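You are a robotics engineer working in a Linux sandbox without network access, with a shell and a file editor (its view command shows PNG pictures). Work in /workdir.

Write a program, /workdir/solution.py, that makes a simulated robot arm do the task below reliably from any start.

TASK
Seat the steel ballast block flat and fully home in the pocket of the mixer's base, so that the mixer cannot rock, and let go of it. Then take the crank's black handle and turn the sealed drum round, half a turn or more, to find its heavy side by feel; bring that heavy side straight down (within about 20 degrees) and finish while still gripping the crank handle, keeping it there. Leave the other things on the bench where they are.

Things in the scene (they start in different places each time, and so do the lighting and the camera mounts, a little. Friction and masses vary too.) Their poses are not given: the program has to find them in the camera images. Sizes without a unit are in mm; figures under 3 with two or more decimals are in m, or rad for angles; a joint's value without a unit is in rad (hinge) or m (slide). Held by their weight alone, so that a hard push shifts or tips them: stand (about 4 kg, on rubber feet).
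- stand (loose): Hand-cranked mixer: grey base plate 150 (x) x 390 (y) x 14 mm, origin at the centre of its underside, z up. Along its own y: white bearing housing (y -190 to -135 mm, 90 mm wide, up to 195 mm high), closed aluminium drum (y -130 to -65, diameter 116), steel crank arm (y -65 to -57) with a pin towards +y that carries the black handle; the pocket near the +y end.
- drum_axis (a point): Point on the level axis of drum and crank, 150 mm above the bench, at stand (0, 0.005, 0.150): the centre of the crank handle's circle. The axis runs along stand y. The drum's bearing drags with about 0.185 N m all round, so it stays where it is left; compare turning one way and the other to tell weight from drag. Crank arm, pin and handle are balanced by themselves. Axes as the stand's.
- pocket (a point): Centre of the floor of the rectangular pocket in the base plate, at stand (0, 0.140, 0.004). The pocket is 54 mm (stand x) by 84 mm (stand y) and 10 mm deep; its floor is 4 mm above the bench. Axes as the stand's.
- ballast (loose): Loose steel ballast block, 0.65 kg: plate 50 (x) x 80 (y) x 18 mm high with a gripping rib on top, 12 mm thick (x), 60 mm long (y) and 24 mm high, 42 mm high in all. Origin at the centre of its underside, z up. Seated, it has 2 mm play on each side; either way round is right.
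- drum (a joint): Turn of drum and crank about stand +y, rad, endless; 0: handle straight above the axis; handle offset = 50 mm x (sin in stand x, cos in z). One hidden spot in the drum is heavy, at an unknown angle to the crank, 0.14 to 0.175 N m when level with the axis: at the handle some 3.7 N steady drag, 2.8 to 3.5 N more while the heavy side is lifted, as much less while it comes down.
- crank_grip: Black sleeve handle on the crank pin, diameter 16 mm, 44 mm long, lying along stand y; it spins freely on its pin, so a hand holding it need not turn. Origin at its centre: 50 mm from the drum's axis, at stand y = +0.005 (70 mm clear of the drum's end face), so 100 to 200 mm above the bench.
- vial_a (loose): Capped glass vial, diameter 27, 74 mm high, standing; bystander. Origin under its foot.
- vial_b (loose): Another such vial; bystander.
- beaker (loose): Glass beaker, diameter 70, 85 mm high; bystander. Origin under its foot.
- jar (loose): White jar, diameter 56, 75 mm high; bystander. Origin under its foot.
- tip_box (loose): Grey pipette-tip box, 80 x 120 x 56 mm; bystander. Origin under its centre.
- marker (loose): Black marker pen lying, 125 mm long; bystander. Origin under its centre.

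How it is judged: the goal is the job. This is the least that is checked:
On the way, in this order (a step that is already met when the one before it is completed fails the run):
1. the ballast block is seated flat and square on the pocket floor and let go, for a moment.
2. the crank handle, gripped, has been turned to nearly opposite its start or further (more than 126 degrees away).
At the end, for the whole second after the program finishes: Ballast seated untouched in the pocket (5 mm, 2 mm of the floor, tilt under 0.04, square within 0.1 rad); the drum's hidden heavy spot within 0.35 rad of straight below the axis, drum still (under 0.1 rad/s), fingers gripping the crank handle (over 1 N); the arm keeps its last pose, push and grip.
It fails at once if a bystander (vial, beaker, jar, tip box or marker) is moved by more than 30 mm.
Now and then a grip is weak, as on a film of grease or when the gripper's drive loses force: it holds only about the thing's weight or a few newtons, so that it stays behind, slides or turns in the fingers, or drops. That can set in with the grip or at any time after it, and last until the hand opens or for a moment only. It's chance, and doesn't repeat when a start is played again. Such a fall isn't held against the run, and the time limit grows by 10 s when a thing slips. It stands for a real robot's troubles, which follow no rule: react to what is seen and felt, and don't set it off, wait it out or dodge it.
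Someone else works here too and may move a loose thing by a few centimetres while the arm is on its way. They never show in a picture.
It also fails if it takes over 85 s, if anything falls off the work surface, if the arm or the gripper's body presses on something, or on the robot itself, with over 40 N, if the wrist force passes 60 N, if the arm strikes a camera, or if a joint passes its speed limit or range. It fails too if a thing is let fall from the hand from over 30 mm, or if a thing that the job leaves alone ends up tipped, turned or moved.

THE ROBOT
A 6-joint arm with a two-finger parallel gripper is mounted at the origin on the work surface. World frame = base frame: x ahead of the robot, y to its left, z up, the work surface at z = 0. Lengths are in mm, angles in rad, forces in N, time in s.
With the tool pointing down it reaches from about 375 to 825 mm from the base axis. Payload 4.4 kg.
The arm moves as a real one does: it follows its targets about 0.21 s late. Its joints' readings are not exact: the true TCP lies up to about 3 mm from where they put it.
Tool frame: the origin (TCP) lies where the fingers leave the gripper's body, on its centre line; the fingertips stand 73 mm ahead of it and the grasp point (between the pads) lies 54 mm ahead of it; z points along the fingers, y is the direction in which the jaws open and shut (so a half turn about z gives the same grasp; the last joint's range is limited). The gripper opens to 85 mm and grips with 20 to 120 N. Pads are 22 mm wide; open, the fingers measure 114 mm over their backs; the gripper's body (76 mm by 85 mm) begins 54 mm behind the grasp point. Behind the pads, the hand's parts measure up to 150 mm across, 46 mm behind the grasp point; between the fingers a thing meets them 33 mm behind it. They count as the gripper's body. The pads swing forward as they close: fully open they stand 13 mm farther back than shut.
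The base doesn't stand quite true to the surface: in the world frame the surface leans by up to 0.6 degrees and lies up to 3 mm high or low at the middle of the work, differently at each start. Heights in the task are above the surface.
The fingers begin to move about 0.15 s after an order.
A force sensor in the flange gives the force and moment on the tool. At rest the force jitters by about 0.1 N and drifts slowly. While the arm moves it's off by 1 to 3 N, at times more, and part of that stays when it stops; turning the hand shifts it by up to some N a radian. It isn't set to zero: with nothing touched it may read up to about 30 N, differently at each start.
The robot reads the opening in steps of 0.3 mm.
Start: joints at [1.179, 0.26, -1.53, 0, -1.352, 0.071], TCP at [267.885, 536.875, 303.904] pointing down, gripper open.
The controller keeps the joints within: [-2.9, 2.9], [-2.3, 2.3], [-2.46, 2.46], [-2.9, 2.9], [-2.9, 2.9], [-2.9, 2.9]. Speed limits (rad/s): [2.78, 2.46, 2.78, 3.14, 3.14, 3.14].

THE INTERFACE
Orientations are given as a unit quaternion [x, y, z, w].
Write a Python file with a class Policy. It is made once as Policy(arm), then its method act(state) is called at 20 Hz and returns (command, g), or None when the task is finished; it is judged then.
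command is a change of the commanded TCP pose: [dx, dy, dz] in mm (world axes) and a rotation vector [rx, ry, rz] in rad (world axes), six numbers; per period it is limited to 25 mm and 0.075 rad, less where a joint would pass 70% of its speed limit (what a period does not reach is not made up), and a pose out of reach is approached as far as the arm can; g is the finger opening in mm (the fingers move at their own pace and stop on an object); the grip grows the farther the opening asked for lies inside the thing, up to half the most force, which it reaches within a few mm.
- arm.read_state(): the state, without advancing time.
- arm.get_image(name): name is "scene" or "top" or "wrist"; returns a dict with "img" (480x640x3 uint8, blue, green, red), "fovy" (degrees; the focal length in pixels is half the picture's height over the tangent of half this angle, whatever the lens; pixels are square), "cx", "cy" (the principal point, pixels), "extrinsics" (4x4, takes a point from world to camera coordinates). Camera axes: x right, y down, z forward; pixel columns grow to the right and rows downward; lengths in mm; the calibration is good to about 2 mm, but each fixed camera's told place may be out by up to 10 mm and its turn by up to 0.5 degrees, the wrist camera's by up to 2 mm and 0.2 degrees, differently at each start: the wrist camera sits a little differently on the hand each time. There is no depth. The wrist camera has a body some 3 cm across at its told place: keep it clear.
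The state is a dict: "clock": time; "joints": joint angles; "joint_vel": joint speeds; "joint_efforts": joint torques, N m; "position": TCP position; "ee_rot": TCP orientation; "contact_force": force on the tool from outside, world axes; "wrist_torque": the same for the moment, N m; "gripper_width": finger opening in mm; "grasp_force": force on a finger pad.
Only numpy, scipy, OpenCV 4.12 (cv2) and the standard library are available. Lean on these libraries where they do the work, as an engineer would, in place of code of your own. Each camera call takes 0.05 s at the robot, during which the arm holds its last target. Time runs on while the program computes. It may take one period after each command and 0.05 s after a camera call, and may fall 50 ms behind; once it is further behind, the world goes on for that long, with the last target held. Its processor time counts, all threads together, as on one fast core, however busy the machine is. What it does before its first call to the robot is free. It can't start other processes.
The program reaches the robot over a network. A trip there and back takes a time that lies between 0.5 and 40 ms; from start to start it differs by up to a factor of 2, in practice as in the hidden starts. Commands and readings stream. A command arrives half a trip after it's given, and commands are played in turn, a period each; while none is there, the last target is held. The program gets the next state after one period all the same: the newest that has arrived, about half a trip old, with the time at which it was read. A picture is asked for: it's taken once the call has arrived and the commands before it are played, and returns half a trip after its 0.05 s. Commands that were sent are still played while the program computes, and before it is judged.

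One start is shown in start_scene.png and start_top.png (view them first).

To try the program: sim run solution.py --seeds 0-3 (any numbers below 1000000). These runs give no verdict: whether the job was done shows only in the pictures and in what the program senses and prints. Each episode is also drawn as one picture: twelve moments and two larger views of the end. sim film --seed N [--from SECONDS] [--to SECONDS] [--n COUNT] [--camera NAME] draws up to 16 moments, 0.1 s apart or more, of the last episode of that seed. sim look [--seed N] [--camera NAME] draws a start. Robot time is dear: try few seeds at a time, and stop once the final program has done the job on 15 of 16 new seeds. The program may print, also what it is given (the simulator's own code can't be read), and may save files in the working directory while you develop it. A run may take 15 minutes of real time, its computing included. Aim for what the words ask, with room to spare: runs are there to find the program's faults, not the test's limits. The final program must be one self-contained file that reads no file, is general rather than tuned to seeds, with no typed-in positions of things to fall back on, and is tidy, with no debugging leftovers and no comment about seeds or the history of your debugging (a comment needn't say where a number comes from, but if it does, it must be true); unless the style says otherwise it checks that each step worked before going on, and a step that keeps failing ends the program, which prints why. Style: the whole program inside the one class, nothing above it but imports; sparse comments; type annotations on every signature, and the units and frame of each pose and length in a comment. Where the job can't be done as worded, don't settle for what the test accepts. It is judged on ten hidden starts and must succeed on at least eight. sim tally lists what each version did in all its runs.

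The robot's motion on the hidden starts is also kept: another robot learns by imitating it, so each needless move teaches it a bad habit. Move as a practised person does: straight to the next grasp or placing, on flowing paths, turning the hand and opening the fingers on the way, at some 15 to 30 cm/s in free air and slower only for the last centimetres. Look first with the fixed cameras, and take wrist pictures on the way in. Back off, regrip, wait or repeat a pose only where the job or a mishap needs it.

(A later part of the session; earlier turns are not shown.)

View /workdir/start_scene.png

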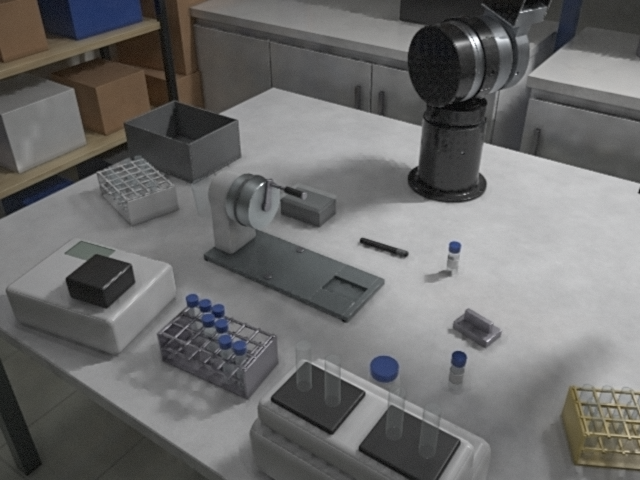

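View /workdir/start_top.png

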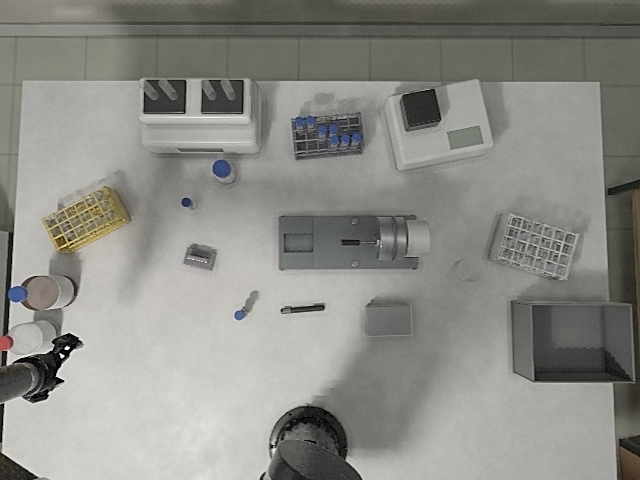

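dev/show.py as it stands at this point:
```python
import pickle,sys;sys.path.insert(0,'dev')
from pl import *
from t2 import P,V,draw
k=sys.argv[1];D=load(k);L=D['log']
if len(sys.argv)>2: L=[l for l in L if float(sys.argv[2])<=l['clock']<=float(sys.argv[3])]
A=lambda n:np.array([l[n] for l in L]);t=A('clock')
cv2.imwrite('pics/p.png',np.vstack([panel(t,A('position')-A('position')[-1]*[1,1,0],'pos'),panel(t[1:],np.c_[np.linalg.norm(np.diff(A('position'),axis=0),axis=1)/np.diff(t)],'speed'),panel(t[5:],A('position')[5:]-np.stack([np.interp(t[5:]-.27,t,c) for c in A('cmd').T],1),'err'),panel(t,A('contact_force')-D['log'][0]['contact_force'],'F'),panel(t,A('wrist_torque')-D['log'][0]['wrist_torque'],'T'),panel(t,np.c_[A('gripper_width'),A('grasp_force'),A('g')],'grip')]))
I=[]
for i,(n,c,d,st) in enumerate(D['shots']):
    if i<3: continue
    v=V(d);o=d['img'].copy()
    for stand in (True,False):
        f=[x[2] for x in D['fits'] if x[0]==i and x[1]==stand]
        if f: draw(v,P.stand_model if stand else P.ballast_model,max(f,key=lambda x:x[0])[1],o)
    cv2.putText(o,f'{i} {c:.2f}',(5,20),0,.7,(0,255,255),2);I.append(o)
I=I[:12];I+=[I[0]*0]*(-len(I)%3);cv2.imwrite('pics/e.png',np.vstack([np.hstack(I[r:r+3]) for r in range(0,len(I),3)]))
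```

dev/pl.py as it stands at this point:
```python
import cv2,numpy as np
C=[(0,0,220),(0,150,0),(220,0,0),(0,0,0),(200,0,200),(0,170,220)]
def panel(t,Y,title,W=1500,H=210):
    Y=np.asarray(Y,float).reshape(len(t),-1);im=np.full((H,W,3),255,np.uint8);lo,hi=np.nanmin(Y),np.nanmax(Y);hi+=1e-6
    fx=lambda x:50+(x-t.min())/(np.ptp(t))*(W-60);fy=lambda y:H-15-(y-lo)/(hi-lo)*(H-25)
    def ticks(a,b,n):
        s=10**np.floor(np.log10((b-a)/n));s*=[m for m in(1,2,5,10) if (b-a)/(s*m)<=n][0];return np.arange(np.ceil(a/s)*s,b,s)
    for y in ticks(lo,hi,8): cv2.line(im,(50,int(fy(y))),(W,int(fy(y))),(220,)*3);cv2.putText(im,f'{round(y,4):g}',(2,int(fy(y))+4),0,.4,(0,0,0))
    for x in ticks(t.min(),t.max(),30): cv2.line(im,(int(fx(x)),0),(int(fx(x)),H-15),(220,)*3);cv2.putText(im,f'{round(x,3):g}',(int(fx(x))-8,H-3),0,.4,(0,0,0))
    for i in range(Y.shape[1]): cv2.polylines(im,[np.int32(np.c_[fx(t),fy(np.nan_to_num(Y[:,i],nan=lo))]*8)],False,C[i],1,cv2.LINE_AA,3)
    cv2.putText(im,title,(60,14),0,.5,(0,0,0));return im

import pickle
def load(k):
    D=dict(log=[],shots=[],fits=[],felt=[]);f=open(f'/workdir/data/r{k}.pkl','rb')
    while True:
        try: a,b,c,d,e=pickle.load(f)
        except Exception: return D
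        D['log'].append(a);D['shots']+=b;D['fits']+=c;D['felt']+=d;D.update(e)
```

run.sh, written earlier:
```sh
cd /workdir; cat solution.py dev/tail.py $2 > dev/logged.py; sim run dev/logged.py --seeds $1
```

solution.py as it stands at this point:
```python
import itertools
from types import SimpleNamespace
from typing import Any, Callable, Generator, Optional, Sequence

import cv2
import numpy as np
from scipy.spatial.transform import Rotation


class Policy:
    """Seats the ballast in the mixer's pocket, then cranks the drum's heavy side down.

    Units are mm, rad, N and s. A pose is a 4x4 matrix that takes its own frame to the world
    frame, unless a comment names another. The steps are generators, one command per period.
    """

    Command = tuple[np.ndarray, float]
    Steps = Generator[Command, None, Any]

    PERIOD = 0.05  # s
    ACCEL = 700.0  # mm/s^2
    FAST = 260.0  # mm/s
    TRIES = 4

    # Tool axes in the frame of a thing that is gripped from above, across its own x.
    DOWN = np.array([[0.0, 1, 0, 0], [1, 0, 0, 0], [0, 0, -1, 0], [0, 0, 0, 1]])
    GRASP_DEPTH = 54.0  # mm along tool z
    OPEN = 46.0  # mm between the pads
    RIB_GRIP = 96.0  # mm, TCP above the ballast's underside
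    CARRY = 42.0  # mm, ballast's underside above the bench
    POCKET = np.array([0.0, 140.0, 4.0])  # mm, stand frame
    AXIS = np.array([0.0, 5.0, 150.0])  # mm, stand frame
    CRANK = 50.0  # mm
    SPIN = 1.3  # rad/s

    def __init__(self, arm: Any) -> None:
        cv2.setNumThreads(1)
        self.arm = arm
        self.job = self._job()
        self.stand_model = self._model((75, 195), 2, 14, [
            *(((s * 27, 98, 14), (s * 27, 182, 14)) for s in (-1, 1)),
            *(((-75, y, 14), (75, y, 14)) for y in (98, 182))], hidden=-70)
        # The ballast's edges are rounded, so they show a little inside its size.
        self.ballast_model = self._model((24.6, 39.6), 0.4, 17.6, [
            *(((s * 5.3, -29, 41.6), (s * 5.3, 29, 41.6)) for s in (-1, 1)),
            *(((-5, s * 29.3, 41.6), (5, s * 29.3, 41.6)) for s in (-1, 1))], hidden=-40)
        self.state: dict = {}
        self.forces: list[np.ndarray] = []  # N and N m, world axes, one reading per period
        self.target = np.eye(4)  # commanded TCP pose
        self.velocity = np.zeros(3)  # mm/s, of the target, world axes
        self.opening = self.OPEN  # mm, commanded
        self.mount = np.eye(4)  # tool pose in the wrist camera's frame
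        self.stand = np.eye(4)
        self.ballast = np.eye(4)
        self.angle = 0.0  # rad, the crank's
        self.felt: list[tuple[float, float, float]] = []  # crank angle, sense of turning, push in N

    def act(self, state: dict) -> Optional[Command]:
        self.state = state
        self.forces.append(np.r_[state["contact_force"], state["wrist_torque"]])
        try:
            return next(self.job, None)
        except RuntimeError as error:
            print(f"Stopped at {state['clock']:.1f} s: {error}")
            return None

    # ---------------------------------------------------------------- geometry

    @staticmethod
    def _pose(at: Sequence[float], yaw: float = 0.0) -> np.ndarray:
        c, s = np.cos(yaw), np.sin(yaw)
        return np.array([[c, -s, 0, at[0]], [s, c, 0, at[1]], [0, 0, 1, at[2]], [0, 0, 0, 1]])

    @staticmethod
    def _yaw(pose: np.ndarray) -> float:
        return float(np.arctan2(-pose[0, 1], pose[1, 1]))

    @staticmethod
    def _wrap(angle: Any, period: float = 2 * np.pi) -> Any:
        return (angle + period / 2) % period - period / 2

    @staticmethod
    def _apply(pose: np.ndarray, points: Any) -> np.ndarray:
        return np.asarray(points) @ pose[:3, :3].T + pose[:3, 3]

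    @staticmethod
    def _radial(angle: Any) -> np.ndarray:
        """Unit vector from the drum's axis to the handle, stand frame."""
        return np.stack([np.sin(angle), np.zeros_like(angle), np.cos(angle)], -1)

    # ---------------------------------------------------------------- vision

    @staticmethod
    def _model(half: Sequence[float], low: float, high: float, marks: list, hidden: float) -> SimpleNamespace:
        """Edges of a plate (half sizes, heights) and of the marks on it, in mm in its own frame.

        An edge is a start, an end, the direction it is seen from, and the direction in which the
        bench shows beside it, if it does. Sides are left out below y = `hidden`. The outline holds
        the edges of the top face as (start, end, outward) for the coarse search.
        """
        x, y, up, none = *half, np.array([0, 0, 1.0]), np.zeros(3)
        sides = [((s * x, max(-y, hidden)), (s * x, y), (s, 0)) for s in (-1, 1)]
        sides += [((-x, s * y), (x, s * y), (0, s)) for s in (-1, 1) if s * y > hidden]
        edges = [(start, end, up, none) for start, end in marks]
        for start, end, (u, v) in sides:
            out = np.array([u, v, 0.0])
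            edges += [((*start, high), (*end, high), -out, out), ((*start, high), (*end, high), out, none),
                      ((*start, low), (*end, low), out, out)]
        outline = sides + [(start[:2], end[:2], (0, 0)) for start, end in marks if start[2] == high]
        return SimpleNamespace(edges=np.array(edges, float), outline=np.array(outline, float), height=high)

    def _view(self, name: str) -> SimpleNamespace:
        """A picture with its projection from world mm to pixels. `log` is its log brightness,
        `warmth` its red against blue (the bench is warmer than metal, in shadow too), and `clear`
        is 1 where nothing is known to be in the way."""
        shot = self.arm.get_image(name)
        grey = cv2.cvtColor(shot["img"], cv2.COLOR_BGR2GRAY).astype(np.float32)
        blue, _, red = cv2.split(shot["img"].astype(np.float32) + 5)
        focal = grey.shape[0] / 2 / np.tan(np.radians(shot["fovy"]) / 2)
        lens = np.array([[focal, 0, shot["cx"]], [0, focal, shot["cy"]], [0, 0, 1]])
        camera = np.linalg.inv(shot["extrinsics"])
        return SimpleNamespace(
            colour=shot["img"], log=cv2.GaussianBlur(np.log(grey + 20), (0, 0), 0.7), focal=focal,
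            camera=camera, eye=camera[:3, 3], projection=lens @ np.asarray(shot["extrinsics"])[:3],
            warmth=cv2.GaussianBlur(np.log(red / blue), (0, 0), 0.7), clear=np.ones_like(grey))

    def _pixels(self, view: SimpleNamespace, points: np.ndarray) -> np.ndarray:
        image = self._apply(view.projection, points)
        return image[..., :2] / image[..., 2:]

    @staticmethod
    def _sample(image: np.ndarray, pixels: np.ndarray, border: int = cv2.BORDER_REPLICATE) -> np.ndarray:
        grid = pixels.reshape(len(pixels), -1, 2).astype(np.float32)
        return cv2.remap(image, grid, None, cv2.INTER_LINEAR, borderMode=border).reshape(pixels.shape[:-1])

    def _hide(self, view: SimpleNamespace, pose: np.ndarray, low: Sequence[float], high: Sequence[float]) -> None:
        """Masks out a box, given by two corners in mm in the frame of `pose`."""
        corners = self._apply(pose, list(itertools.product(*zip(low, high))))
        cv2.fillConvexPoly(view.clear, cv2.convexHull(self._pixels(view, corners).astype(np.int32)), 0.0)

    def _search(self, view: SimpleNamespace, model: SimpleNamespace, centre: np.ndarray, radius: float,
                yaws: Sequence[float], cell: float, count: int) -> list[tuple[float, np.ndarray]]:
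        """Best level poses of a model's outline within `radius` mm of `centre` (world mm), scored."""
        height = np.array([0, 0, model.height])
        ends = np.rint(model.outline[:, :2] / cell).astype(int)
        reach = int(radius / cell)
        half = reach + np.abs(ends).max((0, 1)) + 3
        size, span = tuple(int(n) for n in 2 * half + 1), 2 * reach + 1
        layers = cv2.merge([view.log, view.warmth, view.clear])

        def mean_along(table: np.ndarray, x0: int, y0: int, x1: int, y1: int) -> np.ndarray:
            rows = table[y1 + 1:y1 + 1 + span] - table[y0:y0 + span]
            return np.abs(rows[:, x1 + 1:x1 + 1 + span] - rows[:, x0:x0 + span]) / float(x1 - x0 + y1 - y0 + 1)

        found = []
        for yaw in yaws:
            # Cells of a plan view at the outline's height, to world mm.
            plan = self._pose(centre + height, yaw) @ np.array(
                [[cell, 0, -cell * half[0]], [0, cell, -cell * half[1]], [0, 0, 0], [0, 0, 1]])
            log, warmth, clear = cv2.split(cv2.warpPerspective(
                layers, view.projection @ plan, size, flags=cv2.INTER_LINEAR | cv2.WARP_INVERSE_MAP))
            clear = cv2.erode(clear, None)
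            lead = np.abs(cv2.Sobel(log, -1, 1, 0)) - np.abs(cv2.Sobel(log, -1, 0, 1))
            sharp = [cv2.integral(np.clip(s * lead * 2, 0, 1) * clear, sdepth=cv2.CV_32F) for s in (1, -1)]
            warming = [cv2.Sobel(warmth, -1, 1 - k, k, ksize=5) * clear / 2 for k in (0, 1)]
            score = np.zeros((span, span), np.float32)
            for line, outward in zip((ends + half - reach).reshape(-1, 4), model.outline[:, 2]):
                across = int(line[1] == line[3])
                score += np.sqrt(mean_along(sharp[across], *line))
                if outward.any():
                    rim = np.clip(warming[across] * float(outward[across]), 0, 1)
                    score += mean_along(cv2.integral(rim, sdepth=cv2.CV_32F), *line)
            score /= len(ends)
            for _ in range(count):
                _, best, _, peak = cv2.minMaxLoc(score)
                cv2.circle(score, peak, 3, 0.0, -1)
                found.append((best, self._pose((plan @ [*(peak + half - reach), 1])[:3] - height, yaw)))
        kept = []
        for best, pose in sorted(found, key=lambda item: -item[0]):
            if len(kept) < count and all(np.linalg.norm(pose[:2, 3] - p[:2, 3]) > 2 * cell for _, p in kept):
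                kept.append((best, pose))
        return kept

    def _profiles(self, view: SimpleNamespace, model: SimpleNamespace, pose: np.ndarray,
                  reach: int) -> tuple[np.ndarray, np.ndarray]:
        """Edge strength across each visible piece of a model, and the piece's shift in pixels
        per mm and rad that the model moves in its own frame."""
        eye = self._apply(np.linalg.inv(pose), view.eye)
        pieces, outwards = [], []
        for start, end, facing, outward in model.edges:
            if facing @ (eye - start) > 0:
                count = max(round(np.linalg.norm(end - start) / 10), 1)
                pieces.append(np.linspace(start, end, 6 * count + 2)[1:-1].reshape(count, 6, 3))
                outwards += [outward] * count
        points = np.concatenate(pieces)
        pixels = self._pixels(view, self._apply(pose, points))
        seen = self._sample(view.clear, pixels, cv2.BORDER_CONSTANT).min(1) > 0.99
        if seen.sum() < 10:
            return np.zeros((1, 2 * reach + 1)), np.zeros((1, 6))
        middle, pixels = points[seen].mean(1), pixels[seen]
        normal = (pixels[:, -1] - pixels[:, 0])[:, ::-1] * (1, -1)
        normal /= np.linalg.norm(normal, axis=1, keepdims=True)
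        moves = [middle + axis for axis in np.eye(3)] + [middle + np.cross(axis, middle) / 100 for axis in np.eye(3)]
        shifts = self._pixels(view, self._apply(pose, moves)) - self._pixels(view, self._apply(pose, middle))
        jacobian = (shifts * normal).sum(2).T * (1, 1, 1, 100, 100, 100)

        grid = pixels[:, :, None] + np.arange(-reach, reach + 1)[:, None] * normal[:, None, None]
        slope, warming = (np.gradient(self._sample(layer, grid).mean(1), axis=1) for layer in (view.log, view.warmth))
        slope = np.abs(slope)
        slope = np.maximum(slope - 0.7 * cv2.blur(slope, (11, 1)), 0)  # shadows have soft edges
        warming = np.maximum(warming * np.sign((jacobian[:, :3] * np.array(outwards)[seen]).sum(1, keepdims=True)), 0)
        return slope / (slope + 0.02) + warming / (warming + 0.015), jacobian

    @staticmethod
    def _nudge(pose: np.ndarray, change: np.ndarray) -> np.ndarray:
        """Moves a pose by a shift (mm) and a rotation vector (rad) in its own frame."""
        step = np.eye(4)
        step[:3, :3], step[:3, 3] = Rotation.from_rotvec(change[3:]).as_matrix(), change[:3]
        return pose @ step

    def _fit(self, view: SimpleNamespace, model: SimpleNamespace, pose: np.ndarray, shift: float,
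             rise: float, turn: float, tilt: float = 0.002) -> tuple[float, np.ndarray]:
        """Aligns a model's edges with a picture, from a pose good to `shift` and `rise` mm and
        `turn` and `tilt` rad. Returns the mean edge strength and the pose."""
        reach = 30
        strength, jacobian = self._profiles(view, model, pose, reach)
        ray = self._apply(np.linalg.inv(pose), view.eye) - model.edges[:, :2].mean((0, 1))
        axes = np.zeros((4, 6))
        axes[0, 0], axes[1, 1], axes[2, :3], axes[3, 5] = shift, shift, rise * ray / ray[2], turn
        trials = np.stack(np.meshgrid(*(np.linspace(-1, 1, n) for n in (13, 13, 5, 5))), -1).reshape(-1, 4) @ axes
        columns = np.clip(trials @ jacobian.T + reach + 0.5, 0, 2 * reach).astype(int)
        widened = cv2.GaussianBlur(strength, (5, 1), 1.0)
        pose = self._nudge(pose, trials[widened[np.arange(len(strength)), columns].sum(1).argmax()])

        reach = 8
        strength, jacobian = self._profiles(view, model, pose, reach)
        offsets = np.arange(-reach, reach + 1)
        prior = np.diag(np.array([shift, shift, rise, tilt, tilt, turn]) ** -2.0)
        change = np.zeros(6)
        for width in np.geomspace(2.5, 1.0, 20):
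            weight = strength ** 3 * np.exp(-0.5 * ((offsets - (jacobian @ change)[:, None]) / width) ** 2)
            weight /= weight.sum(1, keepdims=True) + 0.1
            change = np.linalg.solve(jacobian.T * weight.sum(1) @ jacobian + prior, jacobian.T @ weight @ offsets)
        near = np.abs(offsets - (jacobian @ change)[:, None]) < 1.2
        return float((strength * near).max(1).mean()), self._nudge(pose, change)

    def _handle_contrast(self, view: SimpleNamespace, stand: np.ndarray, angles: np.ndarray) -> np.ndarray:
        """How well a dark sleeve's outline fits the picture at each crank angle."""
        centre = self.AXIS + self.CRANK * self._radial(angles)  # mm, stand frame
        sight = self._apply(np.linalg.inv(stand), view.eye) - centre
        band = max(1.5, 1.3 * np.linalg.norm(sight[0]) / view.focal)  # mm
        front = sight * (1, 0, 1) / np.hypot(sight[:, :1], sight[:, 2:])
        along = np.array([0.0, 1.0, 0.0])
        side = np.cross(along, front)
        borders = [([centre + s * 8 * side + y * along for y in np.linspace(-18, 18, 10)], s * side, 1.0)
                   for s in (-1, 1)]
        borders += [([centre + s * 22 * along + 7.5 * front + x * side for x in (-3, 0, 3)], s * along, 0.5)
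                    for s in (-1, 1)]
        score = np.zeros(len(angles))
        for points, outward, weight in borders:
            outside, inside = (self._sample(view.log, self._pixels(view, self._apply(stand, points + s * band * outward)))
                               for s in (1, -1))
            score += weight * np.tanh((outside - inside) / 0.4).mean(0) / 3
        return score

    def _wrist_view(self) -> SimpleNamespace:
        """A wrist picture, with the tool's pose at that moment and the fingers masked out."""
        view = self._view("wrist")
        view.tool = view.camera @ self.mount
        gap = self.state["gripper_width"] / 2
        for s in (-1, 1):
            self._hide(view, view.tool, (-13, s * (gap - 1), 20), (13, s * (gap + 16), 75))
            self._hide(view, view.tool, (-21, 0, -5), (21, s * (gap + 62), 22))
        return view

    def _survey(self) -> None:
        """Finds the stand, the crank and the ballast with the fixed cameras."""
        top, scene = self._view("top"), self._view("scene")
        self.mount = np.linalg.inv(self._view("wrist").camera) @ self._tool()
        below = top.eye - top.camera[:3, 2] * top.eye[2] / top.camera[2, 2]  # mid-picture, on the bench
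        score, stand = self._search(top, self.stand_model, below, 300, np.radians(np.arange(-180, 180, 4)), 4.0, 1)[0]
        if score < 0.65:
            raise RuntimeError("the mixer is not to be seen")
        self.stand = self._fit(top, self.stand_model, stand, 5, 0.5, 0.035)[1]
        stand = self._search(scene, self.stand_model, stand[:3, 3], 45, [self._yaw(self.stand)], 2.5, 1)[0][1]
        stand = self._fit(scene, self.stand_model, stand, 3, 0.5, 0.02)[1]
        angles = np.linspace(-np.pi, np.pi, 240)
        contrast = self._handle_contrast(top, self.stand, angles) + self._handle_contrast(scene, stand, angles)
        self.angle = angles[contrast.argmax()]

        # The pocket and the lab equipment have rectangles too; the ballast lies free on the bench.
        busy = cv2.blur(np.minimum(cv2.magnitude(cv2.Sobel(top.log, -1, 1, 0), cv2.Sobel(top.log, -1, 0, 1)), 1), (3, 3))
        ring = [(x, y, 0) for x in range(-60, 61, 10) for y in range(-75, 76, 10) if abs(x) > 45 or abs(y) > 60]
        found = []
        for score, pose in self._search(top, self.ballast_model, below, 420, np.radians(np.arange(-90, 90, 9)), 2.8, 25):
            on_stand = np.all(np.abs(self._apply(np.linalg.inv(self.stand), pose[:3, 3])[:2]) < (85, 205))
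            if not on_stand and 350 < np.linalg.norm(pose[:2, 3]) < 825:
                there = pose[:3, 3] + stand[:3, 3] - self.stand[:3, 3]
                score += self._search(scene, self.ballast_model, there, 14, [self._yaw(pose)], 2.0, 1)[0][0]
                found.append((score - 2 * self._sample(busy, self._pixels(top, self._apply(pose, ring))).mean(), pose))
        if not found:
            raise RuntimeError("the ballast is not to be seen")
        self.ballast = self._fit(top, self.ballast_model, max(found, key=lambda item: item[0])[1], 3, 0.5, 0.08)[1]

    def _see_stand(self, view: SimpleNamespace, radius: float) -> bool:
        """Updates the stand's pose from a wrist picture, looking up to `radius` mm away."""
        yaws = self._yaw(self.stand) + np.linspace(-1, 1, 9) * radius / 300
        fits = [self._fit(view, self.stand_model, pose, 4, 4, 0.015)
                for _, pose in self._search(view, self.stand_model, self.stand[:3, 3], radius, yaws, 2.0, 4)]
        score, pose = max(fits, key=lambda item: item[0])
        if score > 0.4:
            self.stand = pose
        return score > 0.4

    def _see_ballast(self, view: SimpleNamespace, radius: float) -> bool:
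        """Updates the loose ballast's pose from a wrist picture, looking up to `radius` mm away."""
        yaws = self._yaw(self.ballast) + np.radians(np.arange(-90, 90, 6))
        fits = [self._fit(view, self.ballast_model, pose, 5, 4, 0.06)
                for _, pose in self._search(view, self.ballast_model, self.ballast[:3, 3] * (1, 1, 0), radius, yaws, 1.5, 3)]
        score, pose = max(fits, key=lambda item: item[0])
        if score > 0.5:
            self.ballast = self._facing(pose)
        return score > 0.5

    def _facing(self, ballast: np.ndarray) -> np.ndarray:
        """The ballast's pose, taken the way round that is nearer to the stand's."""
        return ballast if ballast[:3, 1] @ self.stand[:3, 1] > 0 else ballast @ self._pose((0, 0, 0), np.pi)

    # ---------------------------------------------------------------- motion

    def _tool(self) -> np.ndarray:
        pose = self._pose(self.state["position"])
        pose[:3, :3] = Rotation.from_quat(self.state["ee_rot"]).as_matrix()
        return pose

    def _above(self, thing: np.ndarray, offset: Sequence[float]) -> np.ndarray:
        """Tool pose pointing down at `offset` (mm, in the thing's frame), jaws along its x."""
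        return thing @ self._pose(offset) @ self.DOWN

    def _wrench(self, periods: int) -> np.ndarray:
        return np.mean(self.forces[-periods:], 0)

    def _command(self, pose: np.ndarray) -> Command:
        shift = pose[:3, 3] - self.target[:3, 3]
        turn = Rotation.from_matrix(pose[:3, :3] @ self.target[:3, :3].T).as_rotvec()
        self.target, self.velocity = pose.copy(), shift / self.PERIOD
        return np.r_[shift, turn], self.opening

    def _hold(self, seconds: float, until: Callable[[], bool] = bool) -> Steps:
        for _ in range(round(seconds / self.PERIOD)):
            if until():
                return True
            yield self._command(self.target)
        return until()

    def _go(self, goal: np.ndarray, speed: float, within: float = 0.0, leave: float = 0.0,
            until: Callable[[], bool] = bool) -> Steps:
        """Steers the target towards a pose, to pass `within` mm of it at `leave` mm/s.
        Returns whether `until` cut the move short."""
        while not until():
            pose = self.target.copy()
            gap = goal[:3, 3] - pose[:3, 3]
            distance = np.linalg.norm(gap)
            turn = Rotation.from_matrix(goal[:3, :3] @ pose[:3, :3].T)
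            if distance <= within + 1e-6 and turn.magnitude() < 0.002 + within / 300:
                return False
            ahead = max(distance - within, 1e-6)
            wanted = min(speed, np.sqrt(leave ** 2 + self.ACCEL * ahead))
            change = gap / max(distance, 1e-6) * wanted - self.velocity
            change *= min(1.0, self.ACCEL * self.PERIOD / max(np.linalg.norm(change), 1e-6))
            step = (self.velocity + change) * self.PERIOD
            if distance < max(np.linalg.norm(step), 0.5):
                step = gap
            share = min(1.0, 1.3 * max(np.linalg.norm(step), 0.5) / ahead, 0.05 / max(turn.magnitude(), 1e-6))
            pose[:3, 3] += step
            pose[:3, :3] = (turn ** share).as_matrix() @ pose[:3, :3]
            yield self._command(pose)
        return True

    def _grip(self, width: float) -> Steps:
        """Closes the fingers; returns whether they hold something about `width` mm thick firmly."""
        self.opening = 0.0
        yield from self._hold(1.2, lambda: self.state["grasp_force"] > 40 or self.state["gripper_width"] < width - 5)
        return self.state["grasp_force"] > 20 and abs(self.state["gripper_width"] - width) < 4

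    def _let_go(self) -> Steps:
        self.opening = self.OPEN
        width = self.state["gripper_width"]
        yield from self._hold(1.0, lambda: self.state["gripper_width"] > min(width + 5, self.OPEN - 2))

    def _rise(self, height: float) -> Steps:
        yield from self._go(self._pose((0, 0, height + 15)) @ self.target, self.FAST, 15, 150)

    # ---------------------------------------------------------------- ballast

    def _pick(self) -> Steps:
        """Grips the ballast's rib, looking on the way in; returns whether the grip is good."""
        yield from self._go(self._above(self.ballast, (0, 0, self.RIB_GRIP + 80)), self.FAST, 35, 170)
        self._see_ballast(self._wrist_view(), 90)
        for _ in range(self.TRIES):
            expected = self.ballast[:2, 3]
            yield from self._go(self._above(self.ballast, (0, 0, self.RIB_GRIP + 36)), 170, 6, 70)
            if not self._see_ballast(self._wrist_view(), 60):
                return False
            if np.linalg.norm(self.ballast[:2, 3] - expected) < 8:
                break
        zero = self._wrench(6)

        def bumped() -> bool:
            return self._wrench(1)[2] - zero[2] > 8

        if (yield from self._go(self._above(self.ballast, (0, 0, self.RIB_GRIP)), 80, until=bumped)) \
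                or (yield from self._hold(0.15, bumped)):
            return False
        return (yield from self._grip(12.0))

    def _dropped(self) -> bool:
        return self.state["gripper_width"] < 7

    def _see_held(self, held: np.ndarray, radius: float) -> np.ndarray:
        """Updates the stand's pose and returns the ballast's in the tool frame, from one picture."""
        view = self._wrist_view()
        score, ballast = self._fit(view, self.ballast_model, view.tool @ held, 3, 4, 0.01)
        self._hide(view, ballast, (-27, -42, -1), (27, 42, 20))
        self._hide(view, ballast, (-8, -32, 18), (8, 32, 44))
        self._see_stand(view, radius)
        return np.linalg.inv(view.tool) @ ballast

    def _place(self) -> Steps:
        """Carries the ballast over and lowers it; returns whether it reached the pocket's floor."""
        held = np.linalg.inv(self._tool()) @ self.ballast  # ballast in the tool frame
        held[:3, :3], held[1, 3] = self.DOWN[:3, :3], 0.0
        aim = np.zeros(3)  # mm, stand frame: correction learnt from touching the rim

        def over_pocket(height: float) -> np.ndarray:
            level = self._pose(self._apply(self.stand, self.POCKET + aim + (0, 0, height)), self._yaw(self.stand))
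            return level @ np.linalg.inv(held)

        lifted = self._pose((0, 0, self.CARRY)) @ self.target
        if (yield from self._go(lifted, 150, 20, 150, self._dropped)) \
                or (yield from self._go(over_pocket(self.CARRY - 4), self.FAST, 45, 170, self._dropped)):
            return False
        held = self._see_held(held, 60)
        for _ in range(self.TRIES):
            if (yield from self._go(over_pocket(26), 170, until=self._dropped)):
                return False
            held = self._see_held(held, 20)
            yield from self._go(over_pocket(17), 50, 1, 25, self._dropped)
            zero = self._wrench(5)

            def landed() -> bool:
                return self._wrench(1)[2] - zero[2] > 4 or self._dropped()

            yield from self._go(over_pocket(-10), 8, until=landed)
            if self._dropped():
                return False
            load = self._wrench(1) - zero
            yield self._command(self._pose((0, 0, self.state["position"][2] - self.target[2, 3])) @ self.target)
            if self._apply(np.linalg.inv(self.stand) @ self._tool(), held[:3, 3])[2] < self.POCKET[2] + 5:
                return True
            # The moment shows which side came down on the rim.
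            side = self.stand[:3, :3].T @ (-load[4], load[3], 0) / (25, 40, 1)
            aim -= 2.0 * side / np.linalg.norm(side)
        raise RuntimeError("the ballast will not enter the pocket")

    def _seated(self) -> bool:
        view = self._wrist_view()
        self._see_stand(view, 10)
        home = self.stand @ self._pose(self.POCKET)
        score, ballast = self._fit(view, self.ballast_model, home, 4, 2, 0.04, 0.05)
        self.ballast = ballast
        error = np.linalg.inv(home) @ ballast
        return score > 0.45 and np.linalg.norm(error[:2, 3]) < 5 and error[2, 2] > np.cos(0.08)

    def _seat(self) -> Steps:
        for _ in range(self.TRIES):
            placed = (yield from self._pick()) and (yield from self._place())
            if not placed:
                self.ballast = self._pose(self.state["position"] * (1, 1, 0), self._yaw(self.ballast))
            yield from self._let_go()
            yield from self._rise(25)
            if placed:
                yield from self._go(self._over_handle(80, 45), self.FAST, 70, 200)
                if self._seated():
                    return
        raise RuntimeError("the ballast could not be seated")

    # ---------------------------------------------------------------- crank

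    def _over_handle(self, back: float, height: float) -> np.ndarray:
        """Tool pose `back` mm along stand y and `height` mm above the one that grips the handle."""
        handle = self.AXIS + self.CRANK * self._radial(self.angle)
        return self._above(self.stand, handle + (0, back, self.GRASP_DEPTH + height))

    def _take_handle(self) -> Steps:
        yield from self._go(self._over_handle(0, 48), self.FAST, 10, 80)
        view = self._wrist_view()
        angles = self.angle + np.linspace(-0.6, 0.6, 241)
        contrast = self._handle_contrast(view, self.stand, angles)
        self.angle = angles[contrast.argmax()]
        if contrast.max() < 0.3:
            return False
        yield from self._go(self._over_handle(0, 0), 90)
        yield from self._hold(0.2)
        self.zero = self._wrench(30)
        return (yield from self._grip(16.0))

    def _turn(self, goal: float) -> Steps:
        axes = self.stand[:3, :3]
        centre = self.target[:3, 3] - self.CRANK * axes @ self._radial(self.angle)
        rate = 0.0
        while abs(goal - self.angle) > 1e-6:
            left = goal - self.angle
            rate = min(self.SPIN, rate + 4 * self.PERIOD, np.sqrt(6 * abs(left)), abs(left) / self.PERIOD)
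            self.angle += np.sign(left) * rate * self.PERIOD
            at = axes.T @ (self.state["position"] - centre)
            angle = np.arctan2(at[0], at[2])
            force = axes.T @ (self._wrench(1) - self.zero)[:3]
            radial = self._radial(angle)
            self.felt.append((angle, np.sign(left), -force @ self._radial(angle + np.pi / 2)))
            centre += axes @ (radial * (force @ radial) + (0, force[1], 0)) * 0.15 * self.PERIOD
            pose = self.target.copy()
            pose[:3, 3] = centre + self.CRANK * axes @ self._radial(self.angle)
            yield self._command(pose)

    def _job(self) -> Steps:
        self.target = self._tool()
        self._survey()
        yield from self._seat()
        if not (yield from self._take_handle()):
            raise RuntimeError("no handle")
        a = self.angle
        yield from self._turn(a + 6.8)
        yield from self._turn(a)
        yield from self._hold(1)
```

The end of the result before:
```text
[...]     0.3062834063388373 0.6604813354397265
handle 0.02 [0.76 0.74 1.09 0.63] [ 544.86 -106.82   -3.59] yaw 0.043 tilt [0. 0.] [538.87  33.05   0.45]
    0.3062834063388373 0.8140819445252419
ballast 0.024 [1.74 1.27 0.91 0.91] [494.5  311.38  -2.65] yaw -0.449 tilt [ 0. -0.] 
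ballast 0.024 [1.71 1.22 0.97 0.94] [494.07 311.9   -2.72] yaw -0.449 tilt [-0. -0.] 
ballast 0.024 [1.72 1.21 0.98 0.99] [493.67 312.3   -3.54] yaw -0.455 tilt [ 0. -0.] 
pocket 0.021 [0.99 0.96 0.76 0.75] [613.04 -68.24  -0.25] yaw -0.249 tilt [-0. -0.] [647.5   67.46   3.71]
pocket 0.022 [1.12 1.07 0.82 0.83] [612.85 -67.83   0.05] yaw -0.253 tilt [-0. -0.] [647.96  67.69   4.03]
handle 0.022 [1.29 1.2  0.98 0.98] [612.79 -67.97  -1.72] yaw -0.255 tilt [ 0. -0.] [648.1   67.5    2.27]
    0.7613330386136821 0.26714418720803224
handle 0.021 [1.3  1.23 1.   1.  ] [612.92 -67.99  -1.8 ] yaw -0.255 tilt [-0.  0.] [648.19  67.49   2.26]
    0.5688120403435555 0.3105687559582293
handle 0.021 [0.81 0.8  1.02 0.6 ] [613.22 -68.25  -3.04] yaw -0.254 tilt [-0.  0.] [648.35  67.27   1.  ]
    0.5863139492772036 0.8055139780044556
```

```bash
cd /workdir; sed -i 's/(75, 195), 2, 14/(75, 195), 2.5, 14/; s/RIB_GRIP = 96/RIB_GRIP = 99/; s/pose, 4, 4, 0.015)/pose, 5, 4, 0.025)/; s/radius, yaws, 2.0, 4)/radius, yaws, 2.0, 3)/; s/SPIN = 1.3/SPIN = 1.0/' solution.py; bash dev/run.sh 3-3; python3 dev/show.py 1
```

View /workdir/pics/p.png

View /workdir/pics/e.png

```text
seed 3: ran (27.92 s, 0.17 s of it while the program computed)
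  peaks (forces smoothed over 0.04 s; joint_speed as a share of its limit): {'wrist_N': 46.42, 'joint_speed': 0.3}; upsets: ['ballast was moved 25 mm at 1.1 s']
  printed:
    log 1
     1.73 ballast True 1.05 [424.9418118  338.71242387  -7.0374594 ] yaw -0.467 tilt [0.00045167 0.00012582]
     2.37 ballast True 0.85 [424.58 339.04  -6.38] yaw -0.460 tilt [-0. -0.]
     3.61 pick True 10.647 60
     5.21 stand True 0.82 [536.44  34.59   4.41] 0.035
     5.21 held 0.92 (array([ 0.87, -0.66, 97.34]), array([-0.01, -0.  , -0.  ]))
     5.71 stand True 0.78 [537.91  33.05   1.58] 0.037
     5.71 held 0.99 (array([ 2.07,  0.47, 93.02]), array([-0.01, -0.  , -0.  ]))
     8.40 place True [-0.19 -1.83 95.23]
     9.40 stand True 0.88 [538.21  33.51   2.12] 0.043
     9.40 seated True 1.09 [ 0.03 -0.32 -0.22] yaw 0.000 tilt [0.02 0.02]
    11.58 handle True 0.28 -> 0.31 13.923000000000002 58
seed 3 drawn, picture: /workdir/pics/film_17_3.png
1 run
```

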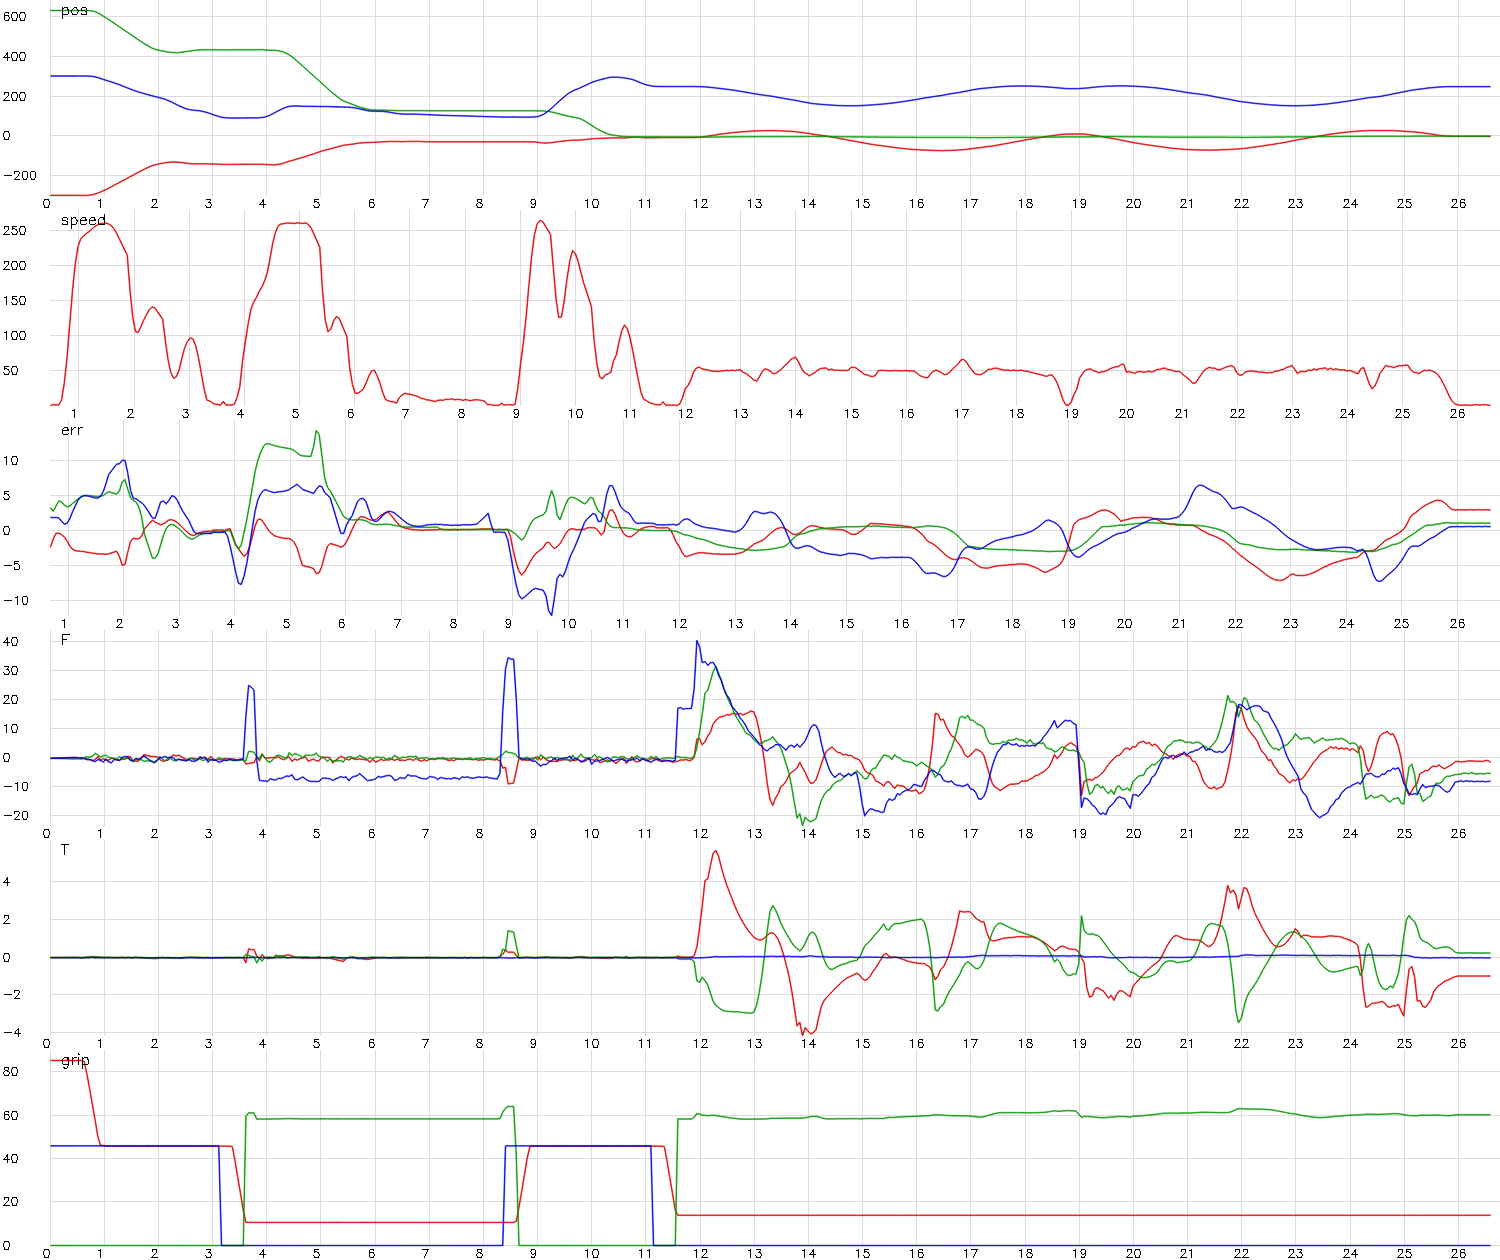

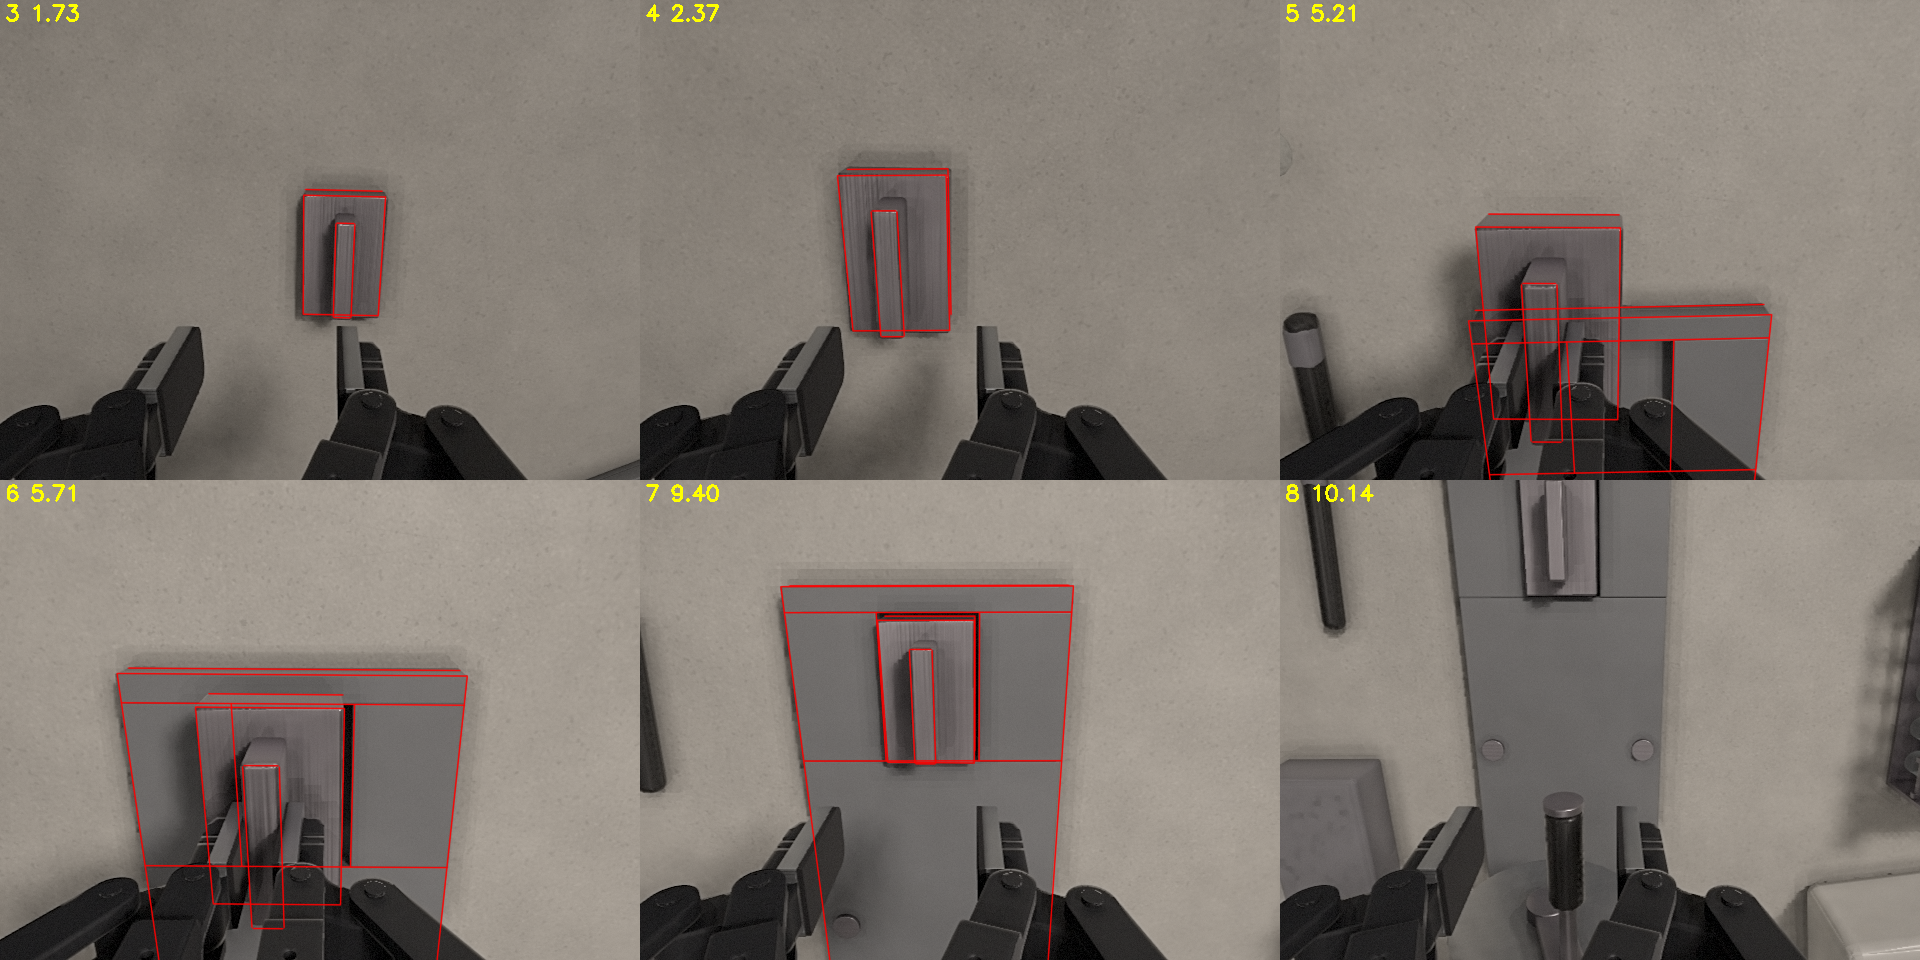

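```bash
cd /workdir; cat > dev/c1.py <<'E'
import sys;sys.path.insert(0,'dev')
from pl import *
from scipy.spatial.transform import Rotation as Ro
out=[]
for k in (0,1):
    L,S=pickle.load(open(f'data/e{k}.pkl','rb'));L=[l for l in L if l['tag']=='circ'][25:];A=lambda n:np.array([l[n] for l in L]);t=A('clock')
    R=Ro.from_quat(L[10]['ee_rot']).as_matrix();ax=np.c_[R[:,1],R[:,0],-R[:,2]]
    c=A('cmd')[10]-[0,0,50];p=(A('position')+Ro.from_quat(A('ee_rot')).apply([0,0,54])+[0,0,54]-c)@ax;q=(A('cmd')-c)@ax
    out+=[panel(t,np.c_[np.hypot(p[:,0],p[:,2])-50,p[:,1]],'free radial, axial'),panel(t,A('joint_vel'),'qd')]
    if k==0: out+=[panel(t,np.unwrap(np.arctan2(q[:,0],q[:,2]))-np.unwrap(np.arctan2(p[:,0],p[:,2])),'lag')]
D=load(1);f=np.array(D['felt']);t=np.arange(len(f))*.05
out+=[panel(t,np.c_[f[:,0],f[:,2]],'felt')]
cv2.imwrite('pics/p.png',np.vstack(out))
for s in (1,-1):
    g=f[f[:,1]==s][8:];X=np.c_[np.ones(len(g)),np.sin(g[:,0]),np.cos(g[:,0])];w=np.linalg.lstsq(X,g[:,2],rcond=None)[0];print(w,np.arctan2(w[2],w[1]),np.std(X@w-g[:,2]))
E
python3 dev/c1.py
```

View /workdir/pics/p.png

```text
[ 4.27767193 -0.87215347  2.90046389] 1.8628901321077758 0.6118129346013168
[-4.31132833 -0.51793758  2.61217829] 1.7665356054070323 0.550017994547641
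```

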